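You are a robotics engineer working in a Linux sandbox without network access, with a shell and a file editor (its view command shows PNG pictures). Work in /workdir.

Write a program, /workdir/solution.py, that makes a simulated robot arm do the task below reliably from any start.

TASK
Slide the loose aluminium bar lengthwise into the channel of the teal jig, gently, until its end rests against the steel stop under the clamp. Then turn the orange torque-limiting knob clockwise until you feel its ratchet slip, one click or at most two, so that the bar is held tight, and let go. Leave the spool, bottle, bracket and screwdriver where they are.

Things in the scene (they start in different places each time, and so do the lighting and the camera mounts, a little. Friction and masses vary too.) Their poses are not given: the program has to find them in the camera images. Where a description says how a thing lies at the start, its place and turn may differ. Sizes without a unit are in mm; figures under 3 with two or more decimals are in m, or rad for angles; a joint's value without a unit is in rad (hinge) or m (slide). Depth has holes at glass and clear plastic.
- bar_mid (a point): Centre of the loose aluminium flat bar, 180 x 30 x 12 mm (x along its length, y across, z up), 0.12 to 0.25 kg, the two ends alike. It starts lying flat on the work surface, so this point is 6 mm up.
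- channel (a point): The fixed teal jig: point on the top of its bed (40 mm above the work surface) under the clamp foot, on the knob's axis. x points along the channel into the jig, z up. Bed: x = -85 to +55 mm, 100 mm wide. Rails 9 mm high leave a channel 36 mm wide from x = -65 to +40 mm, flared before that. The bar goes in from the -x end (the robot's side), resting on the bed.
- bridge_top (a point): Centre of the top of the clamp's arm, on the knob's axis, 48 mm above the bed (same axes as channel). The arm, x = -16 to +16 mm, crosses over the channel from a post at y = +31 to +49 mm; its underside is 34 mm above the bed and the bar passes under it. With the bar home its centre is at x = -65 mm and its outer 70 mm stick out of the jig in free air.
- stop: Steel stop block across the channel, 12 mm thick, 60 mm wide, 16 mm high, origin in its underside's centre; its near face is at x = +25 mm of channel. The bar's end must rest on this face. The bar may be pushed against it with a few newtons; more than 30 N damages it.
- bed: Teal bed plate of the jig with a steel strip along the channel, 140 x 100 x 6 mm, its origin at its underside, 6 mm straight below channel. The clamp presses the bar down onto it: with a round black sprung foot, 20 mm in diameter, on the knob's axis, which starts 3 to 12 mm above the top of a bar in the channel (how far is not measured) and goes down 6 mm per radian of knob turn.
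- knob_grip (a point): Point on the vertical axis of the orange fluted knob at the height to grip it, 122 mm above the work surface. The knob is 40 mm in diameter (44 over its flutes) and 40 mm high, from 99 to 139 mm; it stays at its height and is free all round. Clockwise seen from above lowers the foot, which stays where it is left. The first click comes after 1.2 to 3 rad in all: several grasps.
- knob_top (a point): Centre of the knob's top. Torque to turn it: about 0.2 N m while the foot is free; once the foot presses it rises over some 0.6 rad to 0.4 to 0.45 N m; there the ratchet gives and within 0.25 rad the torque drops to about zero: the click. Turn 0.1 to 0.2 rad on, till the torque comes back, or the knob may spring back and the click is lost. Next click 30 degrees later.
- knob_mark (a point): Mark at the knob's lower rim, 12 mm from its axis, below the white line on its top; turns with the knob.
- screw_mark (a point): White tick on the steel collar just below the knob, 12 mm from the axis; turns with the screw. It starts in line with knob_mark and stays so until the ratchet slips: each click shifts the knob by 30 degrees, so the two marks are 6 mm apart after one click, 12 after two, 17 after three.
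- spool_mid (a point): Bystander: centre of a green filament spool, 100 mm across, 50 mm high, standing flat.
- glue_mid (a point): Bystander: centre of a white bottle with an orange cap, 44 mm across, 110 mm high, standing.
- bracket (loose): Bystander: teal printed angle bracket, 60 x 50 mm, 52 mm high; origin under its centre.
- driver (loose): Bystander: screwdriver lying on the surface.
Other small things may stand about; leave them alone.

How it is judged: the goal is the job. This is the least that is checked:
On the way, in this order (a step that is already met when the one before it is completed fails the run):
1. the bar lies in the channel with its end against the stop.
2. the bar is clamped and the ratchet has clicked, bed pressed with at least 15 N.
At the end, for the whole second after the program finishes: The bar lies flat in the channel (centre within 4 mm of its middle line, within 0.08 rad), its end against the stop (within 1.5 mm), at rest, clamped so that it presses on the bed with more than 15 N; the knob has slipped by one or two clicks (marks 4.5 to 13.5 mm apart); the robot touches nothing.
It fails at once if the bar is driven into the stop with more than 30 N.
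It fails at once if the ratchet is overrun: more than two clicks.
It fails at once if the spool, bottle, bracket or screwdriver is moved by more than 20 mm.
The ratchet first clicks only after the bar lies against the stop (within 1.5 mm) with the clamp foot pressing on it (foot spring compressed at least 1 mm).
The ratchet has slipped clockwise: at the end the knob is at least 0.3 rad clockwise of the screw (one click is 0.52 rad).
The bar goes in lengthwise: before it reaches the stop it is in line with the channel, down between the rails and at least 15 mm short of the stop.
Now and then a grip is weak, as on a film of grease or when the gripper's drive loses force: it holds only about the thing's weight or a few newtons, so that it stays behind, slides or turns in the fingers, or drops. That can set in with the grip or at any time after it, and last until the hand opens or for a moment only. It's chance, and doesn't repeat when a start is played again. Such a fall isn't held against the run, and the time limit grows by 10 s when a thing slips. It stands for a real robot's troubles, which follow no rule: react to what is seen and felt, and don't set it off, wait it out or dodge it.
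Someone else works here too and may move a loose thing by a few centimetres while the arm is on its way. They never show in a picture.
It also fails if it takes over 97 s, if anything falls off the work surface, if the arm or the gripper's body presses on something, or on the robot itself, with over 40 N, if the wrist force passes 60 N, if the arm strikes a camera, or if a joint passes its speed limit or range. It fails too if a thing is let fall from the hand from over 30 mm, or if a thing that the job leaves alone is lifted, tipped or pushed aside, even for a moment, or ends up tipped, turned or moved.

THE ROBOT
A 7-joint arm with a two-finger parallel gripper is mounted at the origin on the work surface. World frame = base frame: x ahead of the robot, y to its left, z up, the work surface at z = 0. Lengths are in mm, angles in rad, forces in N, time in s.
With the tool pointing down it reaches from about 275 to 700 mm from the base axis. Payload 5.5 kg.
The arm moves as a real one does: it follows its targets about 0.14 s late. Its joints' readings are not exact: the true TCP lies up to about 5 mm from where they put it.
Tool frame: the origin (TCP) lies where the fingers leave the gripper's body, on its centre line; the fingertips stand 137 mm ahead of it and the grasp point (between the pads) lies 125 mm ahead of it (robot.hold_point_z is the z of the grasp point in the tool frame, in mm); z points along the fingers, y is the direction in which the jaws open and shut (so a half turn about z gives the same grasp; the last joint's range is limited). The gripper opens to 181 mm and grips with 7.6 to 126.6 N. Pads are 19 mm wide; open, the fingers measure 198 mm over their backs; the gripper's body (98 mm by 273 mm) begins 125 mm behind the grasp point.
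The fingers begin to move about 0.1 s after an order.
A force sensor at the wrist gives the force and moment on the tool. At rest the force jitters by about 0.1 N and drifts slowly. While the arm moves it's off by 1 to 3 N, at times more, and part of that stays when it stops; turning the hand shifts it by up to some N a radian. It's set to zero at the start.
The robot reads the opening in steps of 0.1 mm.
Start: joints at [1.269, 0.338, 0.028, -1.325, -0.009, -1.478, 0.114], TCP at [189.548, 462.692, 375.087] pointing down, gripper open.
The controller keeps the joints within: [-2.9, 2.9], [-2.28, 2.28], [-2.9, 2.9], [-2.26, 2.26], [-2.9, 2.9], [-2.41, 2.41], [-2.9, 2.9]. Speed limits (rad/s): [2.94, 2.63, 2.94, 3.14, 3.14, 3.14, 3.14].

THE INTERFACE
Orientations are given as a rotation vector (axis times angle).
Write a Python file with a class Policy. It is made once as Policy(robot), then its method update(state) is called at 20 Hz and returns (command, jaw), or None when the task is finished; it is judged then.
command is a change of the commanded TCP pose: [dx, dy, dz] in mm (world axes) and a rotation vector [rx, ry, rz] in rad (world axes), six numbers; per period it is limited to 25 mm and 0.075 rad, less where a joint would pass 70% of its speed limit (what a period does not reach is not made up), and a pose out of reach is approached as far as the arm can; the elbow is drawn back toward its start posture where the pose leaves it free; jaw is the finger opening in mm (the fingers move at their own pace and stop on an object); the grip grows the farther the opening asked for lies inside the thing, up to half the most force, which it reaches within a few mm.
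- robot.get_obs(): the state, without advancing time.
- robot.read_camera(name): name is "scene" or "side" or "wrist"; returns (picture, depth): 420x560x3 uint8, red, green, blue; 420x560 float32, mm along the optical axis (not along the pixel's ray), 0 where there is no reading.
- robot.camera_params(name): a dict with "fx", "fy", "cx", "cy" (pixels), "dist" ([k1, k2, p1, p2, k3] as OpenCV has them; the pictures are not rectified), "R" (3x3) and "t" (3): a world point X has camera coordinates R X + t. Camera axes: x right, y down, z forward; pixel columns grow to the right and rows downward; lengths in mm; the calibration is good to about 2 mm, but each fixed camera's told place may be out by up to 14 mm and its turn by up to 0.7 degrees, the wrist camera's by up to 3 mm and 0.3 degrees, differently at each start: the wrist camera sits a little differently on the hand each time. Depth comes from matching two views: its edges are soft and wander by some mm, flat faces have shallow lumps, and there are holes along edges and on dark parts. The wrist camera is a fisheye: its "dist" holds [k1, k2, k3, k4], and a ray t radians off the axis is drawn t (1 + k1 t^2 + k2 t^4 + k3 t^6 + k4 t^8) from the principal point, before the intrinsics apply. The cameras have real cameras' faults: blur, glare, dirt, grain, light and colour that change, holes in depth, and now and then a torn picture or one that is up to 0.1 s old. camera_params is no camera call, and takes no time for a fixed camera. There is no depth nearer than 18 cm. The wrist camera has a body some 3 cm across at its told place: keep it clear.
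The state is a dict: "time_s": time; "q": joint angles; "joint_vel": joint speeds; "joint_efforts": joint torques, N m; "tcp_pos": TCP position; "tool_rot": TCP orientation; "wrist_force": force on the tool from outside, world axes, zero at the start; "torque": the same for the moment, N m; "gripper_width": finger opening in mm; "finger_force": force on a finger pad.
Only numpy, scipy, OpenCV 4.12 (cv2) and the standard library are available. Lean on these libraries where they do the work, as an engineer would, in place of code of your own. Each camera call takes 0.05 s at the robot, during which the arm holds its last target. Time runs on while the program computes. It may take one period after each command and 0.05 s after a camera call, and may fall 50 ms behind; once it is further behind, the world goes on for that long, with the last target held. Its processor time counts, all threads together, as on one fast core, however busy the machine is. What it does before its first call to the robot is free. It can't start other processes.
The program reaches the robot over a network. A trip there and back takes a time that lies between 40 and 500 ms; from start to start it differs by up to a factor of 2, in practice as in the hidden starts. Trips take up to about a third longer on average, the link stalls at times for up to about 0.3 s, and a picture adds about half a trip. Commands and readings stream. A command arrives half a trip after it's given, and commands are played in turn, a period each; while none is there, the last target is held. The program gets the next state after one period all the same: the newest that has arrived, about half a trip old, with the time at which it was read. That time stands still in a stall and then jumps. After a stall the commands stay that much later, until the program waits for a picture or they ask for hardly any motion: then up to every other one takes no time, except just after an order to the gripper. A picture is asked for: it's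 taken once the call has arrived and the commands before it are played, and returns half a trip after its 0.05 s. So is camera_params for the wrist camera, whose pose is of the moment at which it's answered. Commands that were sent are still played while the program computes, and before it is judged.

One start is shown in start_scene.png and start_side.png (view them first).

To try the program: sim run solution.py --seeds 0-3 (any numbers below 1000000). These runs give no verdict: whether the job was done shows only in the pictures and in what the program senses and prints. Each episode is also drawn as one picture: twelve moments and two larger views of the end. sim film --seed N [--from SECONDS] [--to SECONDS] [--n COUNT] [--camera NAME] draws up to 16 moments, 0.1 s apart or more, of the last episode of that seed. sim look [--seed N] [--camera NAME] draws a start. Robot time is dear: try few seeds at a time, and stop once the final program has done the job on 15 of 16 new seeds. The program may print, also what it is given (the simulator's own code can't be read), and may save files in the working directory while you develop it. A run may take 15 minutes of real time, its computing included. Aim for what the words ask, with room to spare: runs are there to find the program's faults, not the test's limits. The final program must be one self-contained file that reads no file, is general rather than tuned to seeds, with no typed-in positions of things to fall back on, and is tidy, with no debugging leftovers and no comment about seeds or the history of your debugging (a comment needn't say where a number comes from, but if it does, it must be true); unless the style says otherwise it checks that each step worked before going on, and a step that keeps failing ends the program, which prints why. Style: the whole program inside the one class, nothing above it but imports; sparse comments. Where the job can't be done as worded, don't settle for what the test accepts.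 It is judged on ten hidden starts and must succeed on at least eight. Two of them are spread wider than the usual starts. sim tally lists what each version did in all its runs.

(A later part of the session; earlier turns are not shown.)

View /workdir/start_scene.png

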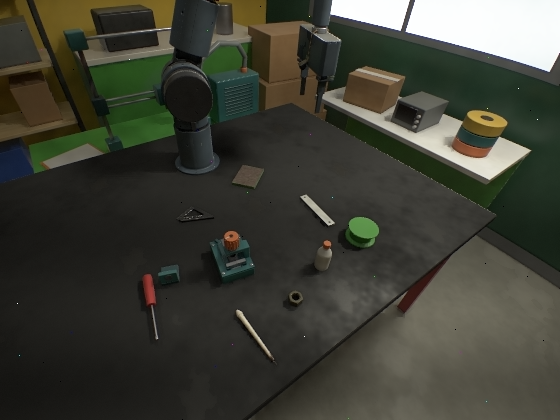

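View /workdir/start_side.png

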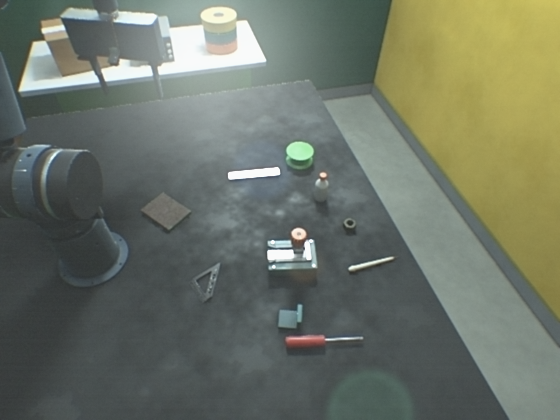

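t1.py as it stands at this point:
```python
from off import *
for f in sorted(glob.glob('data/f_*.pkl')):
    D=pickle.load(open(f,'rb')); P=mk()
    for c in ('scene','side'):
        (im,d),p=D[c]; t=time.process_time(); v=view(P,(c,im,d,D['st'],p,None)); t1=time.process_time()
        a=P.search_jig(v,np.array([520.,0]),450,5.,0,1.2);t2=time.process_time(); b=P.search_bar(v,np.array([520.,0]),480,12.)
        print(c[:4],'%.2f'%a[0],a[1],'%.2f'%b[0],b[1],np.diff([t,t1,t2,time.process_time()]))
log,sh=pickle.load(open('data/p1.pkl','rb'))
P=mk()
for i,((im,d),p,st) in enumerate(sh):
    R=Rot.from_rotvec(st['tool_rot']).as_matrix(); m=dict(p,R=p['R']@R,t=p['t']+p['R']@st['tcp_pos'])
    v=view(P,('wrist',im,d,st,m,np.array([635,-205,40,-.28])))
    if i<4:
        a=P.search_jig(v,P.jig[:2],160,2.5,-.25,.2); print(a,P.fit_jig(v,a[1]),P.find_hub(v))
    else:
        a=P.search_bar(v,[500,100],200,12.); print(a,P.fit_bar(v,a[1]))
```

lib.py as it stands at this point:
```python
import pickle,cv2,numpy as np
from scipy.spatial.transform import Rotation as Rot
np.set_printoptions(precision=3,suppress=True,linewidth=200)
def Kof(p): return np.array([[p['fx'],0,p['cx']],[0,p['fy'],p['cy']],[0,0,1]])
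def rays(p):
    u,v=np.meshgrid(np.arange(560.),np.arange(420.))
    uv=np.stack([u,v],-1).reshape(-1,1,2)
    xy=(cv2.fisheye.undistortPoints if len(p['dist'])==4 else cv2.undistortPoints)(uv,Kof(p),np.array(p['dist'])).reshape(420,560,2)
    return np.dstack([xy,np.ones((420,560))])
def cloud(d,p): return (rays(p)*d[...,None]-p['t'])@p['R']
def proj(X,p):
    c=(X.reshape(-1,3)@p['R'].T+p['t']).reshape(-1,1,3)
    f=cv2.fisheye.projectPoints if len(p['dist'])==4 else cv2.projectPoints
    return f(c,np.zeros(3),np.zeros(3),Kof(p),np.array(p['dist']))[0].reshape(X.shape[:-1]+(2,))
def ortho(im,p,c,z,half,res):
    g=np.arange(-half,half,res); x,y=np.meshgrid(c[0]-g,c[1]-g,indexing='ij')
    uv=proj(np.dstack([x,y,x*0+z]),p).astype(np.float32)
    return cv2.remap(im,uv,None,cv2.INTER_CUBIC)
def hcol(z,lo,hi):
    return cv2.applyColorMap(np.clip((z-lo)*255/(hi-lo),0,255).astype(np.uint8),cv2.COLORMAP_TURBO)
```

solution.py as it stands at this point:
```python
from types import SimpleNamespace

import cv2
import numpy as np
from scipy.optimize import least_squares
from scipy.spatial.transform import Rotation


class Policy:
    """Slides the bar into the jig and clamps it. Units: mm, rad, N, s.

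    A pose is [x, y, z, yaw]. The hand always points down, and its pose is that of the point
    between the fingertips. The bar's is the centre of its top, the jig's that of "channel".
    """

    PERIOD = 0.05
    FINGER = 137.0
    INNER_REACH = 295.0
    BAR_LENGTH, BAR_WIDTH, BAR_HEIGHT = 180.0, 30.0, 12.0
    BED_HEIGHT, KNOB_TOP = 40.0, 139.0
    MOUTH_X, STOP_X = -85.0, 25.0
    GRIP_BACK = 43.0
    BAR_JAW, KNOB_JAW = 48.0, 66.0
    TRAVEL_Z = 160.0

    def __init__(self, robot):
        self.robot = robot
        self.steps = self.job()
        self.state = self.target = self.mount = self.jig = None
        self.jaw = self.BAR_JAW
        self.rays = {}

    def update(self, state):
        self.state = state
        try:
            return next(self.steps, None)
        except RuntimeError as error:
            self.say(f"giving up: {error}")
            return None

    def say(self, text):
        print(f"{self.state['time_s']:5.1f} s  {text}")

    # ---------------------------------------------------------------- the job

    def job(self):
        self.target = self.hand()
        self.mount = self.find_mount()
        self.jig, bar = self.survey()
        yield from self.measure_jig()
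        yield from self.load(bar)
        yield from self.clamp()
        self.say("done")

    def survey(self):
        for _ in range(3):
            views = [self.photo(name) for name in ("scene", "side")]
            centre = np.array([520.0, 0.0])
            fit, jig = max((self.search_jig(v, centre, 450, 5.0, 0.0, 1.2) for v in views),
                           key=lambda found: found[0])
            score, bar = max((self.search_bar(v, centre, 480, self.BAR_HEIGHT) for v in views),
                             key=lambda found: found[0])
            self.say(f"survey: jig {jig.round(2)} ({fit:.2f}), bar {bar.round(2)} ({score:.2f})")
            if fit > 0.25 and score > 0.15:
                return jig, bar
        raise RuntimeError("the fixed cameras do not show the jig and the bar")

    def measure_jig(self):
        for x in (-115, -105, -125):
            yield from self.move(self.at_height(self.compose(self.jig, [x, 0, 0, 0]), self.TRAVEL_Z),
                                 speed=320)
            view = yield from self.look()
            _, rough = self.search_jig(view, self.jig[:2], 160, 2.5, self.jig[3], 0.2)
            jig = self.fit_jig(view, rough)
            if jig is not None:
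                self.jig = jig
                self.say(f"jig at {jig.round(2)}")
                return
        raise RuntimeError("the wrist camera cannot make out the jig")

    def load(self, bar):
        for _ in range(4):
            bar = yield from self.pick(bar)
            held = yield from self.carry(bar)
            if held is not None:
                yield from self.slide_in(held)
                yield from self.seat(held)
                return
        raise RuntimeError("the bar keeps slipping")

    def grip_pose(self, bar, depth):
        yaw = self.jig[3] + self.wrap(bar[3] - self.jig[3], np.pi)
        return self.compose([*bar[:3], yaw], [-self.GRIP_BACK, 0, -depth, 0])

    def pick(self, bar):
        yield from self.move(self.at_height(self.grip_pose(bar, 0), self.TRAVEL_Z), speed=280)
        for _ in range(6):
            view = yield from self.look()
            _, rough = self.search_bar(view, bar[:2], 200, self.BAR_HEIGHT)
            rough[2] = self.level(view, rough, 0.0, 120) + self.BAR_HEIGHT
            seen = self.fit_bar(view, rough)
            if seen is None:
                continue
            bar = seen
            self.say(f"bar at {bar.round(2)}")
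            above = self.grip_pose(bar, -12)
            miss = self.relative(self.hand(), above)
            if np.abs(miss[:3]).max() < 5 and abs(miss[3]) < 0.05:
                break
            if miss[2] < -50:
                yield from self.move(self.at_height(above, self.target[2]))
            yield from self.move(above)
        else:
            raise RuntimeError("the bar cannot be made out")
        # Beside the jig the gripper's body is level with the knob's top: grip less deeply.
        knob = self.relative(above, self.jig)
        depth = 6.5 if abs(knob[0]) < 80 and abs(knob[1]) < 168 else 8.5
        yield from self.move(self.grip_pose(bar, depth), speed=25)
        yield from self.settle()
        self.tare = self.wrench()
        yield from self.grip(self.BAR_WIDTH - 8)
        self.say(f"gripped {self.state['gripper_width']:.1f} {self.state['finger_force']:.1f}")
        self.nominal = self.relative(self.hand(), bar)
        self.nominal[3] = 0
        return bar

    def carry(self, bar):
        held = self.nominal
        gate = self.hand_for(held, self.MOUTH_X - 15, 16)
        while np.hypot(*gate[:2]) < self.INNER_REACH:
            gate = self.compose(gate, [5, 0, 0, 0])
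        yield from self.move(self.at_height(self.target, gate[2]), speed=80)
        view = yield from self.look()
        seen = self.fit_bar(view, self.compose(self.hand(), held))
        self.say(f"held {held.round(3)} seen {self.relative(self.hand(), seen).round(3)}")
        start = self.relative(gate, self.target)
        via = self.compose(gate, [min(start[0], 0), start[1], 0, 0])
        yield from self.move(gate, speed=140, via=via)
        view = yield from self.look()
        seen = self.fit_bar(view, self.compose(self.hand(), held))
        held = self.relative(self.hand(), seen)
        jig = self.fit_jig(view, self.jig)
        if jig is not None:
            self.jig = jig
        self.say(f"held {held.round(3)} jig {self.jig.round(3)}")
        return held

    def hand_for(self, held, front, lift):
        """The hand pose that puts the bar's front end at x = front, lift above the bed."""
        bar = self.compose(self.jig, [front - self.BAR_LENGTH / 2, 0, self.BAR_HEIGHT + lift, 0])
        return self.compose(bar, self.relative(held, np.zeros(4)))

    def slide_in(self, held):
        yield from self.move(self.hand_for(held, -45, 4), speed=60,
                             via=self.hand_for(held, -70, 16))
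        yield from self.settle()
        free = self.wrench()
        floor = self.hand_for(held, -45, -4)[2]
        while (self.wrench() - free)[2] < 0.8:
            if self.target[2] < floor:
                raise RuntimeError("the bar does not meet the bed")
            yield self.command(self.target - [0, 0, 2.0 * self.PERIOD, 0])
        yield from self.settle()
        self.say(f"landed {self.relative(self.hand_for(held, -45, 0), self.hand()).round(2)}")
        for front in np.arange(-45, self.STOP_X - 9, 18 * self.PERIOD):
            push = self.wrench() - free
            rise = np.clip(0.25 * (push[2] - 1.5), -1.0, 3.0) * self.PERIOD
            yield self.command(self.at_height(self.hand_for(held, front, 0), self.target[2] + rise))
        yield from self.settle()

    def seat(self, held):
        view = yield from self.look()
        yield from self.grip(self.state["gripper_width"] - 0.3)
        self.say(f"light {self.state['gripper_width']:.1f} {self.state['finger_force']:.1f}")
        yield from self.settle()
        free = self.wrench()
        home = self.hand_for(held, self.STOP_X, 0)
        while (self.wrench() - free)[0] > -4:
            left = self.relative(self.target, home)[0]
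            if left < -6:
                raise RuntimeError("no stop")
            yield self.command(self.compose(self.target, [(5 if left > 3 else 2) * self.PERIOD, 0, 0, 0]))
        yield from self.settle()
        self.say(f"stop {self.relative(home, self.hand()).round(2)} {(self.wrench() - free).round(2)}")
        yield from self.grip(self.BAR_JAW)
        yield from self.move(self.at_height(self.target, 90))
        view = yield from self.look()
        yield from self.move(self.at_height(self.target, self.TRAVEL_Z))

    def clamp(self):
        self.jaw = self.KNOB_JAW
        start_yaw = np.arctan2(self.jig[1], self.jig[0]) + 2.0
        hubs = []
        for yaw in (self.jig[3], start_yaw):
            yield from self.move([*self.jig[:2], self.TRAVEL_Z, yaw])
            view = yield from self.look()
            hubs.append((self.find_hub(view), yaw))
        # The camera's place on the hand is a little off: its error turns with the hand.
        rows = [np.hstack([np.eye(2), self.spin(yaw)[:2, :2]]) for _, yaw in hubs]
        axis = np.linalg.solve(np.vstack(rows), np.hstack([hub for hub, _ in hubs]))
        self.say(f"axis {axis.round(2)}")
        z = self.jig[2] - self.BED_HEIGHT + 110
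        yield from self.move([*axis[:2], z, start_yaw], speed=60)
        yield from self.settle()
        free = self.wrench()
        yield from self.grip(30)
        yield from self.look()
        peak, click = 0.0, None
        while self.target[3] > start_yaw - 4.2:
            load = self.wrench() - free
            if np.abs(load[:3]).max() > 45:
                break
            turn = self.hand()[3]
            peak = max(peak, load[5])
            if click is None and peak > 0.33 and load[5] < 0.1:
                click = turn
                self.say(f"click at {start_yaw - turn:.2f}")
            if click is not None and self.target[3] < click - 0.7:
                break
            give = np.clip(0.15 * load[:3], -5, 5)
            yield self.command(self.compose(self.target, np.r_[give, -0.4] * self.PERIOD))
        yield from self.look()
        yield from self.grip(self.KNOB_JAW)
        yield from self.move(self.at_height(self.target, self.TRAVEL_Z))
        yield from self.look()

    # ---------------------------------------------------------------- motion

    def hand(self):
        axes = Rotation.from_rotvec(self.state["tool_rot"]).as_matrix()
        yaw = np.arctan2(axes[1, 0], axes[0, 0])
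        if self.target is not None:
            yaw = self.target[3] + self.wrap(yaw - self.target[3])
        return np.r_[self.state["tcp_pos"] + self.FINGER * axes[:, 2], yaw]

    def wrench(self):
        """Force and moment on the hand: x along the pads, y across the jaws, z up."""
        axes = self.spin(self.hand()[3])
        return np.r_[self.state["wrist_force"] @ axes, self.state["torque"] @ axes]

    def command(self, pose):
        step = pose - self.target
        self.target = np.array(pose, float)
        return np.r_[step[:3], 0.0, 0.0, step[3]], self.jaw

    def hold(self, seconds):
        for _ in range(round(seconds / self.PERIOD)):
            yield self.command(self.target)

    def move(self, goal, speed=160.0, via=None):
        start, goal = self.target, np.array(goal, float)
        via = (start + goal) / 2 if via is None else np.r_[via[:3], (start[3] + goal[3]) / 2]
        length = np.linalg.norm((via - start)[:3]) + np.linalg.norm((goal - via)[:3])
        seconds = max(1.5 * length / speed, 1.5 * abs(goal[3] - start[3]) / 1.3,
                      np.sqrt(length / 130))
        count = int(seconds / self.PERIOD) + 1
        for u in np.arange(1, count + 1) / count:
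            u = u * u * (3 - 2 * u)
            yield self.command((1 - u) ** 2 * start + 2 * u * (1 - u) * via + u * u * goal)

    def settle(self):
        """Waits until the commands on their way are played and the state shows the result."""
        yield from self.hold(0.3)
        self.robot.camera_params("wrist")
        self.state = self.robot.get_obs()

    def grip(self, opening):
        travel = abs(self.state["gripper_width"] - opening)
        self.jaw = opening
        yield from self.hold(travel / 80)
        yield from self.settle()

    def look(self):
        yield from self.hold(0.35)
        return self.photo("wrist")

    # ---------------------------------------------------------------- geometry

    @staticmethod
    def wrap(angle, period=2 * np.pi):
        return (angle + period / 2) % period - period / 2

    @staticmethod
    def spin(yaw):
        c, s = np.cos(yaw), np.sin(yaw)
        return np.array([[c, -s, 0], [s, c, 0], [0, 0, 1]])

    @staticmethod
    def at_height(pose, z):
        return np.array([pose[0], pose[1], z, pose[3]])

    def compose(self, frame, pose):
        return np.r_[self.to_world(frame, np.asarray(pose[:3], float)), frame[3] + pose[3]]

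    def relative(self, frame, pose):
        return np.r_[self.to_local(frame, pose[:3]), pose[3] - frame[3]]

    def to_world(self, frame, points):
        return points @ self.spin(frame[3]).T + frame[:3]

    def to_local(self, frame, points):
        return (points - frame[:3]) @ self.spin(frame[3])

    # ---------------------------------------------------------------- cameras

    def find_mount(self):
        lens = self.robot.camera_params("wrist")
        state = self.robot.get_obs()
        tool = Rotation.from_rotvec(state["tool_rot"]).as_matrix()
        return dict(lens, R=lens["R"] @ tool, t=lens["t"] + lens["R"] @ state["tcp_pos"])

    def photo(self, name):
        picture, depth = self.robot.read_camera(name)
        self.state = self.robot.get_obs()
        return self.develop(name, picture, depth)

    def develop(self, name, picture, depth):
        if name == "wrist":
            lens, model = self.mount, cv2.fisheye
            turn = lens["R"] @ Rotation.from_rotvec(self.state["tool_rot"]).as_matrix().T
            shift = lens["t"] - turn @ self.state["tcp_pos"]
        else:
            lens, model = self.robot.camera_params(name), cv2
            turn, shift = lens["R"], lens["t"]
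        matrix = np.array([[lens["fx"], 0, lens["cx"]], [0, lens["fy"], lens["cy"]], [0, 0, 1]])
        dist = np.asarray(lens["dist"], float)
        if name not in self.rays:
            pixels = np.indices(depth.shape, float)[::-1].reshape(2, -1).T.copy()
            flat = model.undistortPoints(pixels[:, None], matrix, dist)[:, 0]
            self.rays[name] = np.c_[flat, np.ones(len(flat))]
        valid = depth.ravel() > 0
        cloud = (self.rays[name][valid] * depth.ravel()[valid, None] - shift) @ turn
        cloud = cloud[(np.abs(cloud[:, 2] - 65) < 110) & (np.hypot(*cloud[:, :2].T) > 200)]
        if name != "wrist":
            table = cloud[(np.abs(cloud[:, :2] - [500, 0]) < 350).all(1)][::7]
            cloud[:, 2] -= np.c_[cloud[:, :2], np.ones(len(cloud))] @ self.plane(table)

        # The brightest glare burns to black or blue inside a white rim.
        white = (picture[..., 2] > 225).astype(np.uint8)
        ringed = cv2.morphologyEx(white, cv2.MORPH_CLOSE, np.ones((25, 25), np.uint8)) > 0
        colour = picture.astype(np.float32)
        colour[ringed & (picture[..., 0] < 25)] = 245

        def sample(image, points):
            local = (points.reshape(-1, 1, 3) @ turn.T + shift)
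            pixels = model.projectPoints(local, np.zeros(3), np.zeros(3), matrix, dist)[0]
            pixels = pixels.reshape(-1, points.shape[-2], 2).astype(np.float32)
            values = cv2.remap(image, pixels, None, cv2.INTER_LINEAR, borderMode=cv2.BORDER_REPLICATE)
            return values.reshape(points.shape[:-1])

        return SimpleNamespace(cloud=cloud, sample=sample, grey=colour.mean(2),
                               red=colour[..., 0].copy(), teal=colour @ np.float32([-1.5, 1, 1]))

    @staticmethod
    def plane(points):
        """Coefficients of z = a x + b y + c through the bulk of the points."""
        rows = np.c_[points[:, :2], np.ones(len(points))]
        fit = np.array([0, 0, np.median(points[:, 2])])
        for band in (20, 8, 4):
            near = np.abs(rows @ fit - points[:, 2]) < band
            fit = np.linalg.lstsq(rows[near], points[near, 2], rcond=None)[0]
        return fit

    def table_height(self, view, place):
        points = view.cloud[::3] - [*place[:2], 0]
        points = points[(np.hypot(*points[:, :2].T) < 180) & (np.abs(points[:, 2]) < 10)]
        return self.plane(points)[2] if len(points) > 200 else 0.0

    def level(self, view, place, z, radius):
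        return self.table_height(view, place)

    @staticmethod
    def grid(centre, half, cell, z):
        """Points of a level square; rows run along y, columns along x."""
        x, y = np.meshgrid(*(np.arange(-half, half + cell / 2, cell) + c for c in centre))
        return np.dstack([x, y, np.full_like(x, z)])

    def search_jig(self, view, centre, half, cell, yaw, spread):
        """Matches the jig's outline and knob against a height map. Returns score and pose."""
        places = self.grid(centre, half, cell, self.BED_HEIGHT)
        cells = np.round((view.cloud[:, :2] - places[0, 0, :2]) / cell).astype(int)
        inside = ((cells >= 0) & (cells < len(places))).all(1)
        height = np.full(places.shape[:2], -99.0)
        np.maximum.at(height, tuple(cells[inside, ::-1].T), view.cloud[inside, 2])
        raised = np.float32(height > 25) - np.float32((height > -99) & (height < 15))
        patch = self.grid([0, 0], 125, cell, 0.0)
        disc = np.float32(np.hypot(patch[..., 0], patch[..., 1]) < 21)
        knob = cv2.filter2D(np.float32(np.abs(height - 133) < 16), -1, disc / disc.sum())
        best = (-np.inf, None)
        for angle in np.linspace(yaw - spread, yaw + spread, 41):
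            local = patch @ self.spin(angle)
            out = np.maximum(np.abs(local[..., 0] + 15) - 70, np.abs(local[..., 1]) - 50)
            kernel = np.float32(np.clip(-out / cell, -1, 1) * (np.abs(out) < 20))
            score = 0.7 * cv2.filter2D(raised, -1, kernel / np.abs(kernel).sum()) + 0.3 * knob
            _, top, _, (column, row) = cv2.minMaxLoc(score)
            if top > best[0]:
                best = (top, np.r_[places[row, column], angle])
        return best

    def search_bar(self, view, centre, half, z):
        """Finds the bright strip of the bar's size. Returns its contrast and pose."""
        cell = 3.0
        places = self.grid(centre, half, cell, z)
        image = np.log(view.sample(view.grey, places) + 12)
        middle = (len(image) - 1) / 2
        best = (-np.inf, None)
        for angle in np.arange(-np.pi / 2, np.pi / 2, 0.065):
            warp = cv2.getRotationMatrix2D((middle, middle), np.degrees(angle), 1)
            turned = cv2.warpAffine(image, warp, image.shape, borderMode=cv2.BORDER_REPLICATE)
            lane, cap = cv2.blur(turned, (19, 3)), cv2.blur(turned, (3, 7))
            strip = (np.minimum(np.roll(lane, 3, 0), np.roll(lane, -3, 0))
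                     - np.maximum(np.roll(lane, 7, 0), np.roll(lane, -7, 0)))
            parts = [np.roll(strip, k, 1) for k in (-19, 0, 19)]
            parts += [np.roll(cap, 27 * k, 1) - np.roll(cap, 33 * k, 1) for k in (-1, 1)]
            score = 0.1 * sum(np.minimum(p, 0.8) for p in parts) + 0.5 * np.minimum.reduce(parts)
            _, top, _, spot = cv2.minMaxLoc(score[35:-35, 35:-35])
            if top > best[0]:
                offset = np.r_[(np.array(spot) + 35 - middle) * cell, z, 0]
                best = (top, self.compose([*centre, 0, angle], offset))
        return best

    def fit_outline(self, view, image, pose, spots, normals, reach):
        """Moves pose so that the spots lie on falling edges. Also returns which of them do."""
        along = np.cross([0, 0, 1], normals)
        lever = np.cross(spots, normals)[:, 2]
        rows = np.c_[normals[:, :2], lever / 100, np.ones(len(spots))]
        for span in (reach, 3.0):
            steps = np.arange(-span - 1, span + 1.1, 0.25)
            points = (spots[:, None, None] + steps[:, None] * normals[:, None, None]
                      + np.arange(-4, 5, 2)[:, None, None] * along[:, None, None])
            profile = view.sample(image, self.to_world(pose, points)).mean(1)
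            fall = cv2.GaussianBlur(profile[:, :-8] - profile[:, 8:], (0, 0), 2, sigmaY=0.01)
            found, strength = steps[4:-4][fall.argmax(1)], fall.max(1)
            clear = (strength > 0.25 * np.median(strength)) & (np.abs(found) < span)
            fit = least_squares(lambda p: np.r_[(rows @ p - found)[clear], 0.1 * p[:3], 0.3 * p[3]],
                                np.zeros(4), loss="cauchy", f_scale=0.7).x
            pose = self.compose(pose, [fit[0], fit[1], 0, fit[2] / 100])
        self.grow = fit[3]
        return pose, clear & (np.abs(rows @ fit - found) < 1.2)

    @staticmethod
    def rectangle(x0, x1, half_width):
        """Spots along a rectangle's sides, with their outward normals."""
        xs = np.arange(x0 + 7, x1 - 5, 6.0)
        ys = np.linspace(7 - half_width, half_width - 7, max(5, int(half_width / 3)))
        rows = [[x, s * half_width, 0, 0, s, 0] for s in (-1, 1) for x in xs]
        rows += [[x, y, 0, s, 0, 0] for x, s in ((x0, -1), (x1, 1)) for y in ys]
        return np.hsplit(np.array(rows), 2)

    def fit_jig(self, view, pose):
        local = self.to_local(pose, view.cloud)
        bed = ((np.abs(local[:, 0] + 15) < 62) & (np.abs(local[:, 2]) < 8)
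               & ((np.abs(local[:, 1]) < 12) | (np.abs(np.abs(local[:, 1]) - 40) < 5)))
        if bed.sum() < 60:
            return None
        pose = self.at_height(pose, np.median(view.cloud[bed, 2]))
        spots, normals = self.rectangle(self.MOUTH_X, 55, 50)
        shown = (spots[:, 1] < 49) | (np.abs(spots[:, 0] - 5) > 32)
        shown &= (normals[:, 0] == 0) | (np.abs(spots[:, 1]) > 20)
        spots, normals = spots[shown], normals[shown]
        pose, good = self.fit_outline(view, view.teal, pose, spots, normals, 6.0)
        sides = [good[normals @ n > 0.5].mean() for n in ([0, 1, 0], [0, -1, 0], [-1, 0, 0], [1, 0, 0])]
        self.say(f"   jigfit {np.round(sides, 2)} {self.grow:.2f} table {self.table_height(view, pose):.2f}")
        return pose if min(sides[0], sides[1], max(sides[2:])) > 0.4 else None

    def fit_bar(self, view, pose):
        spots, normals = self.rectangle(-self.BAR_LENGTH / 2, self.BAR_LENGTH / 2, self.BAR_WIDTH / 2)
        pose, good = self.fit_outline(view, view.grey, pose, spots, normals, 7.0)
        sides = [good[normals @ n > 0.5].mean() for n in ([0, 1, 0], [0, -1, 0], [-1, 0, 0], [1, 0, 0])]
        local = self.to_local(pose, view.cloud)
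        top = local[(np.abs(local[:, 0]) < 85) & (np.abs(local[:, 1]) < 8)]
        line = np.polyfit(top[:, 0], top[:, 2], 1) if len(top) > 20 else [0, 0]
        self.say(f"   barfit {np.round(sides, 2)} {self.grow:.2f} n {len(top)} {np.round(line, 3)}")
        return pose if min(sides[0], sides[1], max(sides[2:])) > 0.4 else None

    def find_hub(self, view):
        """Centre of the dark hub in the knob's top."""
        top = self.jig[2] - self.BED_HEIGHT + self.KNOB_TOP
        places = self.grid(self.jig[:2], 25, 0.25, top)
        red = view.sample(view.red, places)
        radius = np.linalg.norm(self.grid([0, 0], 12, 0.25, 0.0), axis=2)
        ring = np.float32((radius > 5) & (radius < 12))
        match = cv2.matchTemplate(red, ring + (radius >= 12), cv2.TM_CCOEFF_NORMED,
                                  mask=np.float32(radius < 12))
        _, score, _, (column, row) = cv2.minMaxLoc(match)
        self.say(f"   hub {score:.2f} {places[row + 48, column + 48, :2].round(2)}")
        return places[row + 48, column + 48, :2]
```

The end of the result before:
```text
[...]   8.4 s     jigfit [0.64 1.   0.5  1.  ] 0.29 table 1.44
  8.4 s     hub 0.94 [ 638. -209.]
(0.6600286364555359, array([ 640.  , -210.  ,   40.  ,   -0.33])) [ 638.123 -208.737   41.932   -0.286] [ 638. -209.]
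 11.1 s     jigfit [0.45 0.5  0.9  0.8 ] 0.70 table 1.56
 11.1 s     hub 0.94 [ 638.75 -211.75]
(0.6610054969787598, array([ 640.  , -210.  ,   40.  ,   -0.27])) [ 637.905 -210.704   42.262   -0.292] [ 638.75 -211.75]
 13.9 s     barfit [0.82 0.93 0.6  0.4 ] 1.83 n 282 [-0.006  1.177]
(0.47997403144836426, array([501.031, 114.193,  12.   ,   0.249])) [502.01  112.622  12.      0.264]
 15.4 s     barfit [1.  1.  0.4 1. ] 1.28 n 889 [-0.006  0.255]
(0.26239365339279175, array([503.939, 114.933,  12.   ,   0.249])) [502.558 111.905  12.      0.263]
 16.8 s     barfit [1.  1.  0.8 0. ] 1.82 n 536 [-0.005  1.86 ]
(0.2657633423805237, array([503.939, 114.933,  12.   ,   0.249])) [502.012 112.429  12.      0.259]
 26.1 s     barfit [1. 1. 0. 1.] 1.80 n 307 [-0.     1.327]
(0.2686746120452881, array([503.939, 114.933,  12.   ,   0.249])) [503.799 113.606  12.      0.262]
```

```bash
cd /workdir; python3 - <<'E'
s=open('solution.py').read()
s=s.replace("""        self.robot = robot
        self.steps""","""        cv2.setNumThreads(1)
        self.robot = robot
        self.steps""")
s=s.replace("""        rows = np.c_[normals[:, :2], lever / 100, np.ones(len(spots))]
""","""        # Unknowns: shift, turn, and how far glare swells the ends and the sides.
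        rows = np.c_[normals[:, :2], lever / 100, np.abs(normals[:, :2])]
        prior = np.vstack([0.03 * np.eye(5), [0, 0, 0, 0.3, -0.3]])
""")
s=s.replace("""            fit = least_squares(lambda p: np.r_[(rows @ p - found)[clear], 0.1 * p[:3], 0.3 * p[3]],
                                np.zeros(4), loss="cauchy", f_scale=0.7).x
""","""            system, wanted = np.vstack([rows[clear], prior]), np.r_[found[clear], np.zeros(6)]
            fit = np.zeros(5)
            for loss in ("soft_l1", "cauchy"):
                fit = least_squares(lambda p: system @ p - wanted, fit, lambda p: system.copy(),
                                    loss=loss, f_scale=0.7).x
""").replace("self.grow = fit[3]","self.grow = fit[3:].round(2)").replace("{self.grow:.2f}","{self.grow}")
open('solution.py','w').write(s)
E
python3 t1.py | tail -24; cat > go.sh <<'E'
cat solution.py dev_tail.py $2 > dev.py; sim run dev.py --seeds $1
E
sh go.sh 0
```

```text
scen 0.72 [ 610.   -180.     40.     -0.12] 0.54 [485.718 261.524  12.     -0.206] [0.133 0.64  0.495]
side 0.80 [ 600.   -185.     40.     -0.18] 0.36 [478.047 263.837  12.     -0.271] [0.115 0.498 0.51 ]
scen 0.67 [565.   -70.    40.     0.18] 0.59 [614.106 246.676  12.      0.574] [0.118 0.665 0.343]
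side 0.67 [565.   -75.    40.     0.18] 0.74 [615.437 222.526  12.      0.574] [0.152 0.642 0.649]
  5.1 s     jigfit [1. 1. 1. 1.] [0.21 0.32] table 1.63
  5.1 s     hub 0.92 [ 636. -209.]
(0.7793978452682495, array([ 635. , -210. ,   40. ,   -0.3])) [ 634.838 -208.286   42.211   -0.292] [ 636. -209.]
  6.5 s     jigfit [1. 1. 1. 1.] [0.12 0.25] table -0.61
  6.5 s     hub 0.96 [ 637.75 -209.5 ]
(0.5740582346916199, array([ 637.5 , -210.  ,   40.  ,   -0.29])) [ 637.016 -208.778   40.119   -0.29 ] [ 637.75 -209.5 ]
  8.4 s     jigfit [0.64 1.   0.6  1.  ] [0.45 0.16] table 1.44
  8.4 s     hub 0.94 [ 638. -209.]
(0.6600286364555359, array([ 640.  , -210.  ,   40.  ,   -0.33])) [ 638.025 -208.754   41.932   -0.286] [ 638. -209.]
 11.1 s     jigfit [0.73 0.59 0.9  0.8 ] [0.22 1.43] table 1.56
 11.1 s     hub 0.94 [ 638.75 -211.75]
(0.6610054969787598, array([ 640.  , -210.  ,   40.  ,   -0.27])) [ 637.883 -210.59    42.262   -0.287] [ 638.75 -211.75]
 13.9 s     barfit [0.82 0.93 0.4  0.4 ] [2.05 1.79] n 283 [-0.006  1.181]
(0.47997403144836426, array([501.031, 114.193,  12.   ,   0.249])) None
 15.4 s     barfit [1. 1. 1. 1.] [2.13 1.22] n 891 [-0.006  0.258]
(0.26239365339279175, array([503.939, 114.933,  12.   ,   0.249])) [502.036 111.775  12.      0.264]
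 16.8 s     barfit [1. 1. 0. 0.] [1.8  1.81] n 530 [-0.005  1.853]
(0.2657633423805237, array([503.939, 114.933,  12.   ,   0.249])) None
 26.1 s     barfit [1. 1. 0. 0.] [1.78 1.8 ] n 308 [-0.     1.327]
(0.2686746120452881, array([503.939, 114.933,  12.   ,   0.249])) None
seed 0: ran (52.72 s, 1.98 s of it while the program computed)
  peaks (forces smoothed over 0.04 s; joint_speed as a share of its limit): {'wrist_N': 35.89, 'joint_speed': 0.39}
  printed:
      0.6 s  survey: jig [ 6.4e+02 -2.1e+02  4.0e+01 -3.0e-01] (0.79), bar [4.9987e+02 1.1561e+02 1.2000e+01 2.5000e-01] (0.68)
      6.0 s     jigfit [1. 1. 1. 1.] [0.43 0.49] table 3.57
      6.0 s  jig at [ 6.3971e+02 -2.0775e+02  4.4030e+01 -2.9000e-01]
      8.4 s     barfit [0.89 1.   1.   1.  ] [2.29 1.49] n 426 [-0.002  0.129]
      8.4 s  bar at [5.0160e+02 1.1225e+02 1.3030e+01 2.6000e-01]
     10.5 s     barfit [1. 1. 1. 1.] [2.02 1.03] n 946 [-0.005  0.041]
     10.5 s  bar at [5.029e+02 1.118e+02 1.362e+01 2.600e-01]
     12.8 s  gripped 29.2 63.3
     14.5 s     barfit [0.79 0.89 1.   1.  ] [1.02 0.53] n 1246 [-0.011 -0.36 ]
     14.5 s  held [43.306 -0.154  8.263  0.   ] seen [ 4.3608e+01  2.1000e-01  8.2630e+00 -5.0000e-03]
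     17.8 s     barfit [0.79 0.89 1.   1.  ] [1.29 0.61] n 1171 [-0.013 -0.313]
     17.8 s     jigfit [0.82 0.95 0.2  0.6 ] [0.58 0.34] table 0.12
     17.8 s  held [ 4.3214e+01  1.8500e-01  8.2630e+00 -5.0000e-03] jig [ 6.39073e+02 -2.07617e+02  4.06740e+01 -2.87000e-01]
     22.4 s  landed [ 0.12  0.3   0.37 -0.  ]
     27.6 s  light 29.5 30.7
     31.3 s  stop [-1.27  0.33  0.78 -0.  ] [-7.59  1.51  8.88  0.43  2.08  0.  ]
     35.8 s     hub 0.94 [ 637.57 -208.62]
     38.8 s     hub 0.93 [ 640.32 -212.37]
     38.8 s  axis [ 6.4019e+02 -2.0958e+02 -2.7800e+00  1.9000e-01]
     47.2 s  click at 1.93
     51.4 s  done
    data/r_218891251.pkl
seed 0 drawn, picture: /workdir/pics/film_17_0.png
1 run
```

View /workdir/pics/film_17_0.png

```bash
cd /workdir; cat > pl.py <<'E'
from lib import *
import sys,glob
def load(k): 
    return pickle.load(open(k if '/' in k else sorted(glob.glob('data/r_*.pkl'))[int(k)],'rb'))
def plot(series,t,W=1500,H=200):
    out=[]
    for name,Y,lim in series:
        Y=np.array(Y,float).reshape(len(t),-1); im=np.full((H,W,3),255,np.uint8)
        lo,hi=lim or (Y.min()-1e-6,Y.max()+1e-6)
        fx=lambda x:((x-t.min())/(t.max()-t.min())*(W-60)+50); fy=lambda y:H-10-(np.clip(y,lo,hi)-lo)/(hi-lo)*(H-20)
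        for y in np.linspace(lo,hi,5):
            cv2.line(im,(50,int(fy(y))),(W,int(fy(y))),(220,)*3); cv2.putText(im,'%.2f'%y,(0,int(fy(y))+4),0,0.4,(0,0,0))
        st=1 if np.ptp(t)>6 else 0.25
        for x in np.arange(np.ceil(t.min()/st)*st,t.max(),st):
            cv2.line(im,(int(fx(x)),0),(int(fx(x)),H),(230,)*3); cv2.putText(im,'%g'%x,(int(fx(x)),H-1),0,0.35,(0,0,0))
        for k,c in zip(range(Y.shape[1]),[(0,0,255),(0,150,0),(255,0,0),(0,0,0)]):
            cv2.polylines(im,[np.c_[fx(t),fy(Y[:,k])].astype(np.int32)],False,c,1,cv2.LINE_AA)
        cv2.putText(im,name,(60,15),0,0.5,(0,0,0)); out.append(im)
    return np.vstack(out)
if __name__=='__main__':
    log,sh,said=load(sys.argv[1]); a,b=map(float,sys.argv[2:4])
    L=[l for l in log if a<=l[0]['time_s']<=b]; t=np.array([l[0]['time_s'] for l in L])
    T=np.array([l[1] for l in L]);Hn=np.array([l[3] for l in L]);Wr=np.array([l[4] for l in L])
    cv2.imwrite(sys.argv[4] if len(sys.argv)>4 else 'm.png',plot([('F',Wr[:,:3],None),('Mxy',Wr[:,3:5],None),('Mz',Wr[:,5],None),('hand-target',(Hn-T)[:,:3],(-4,4)),('z',np.c_[T[:,2],Hn[:,2]],None),('yaw',np.c_[T[:,3],Hn[:,3]],None),('width,force',[[l[0]['gripper_width'],l[0]['finger_force']] for l in L],(0,80))],t))
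E
python3 pl.py -1 11 33; python3 pl.py -1 40 51 m2.png
```

View /workdir/m.png

View /workdir/m2.png

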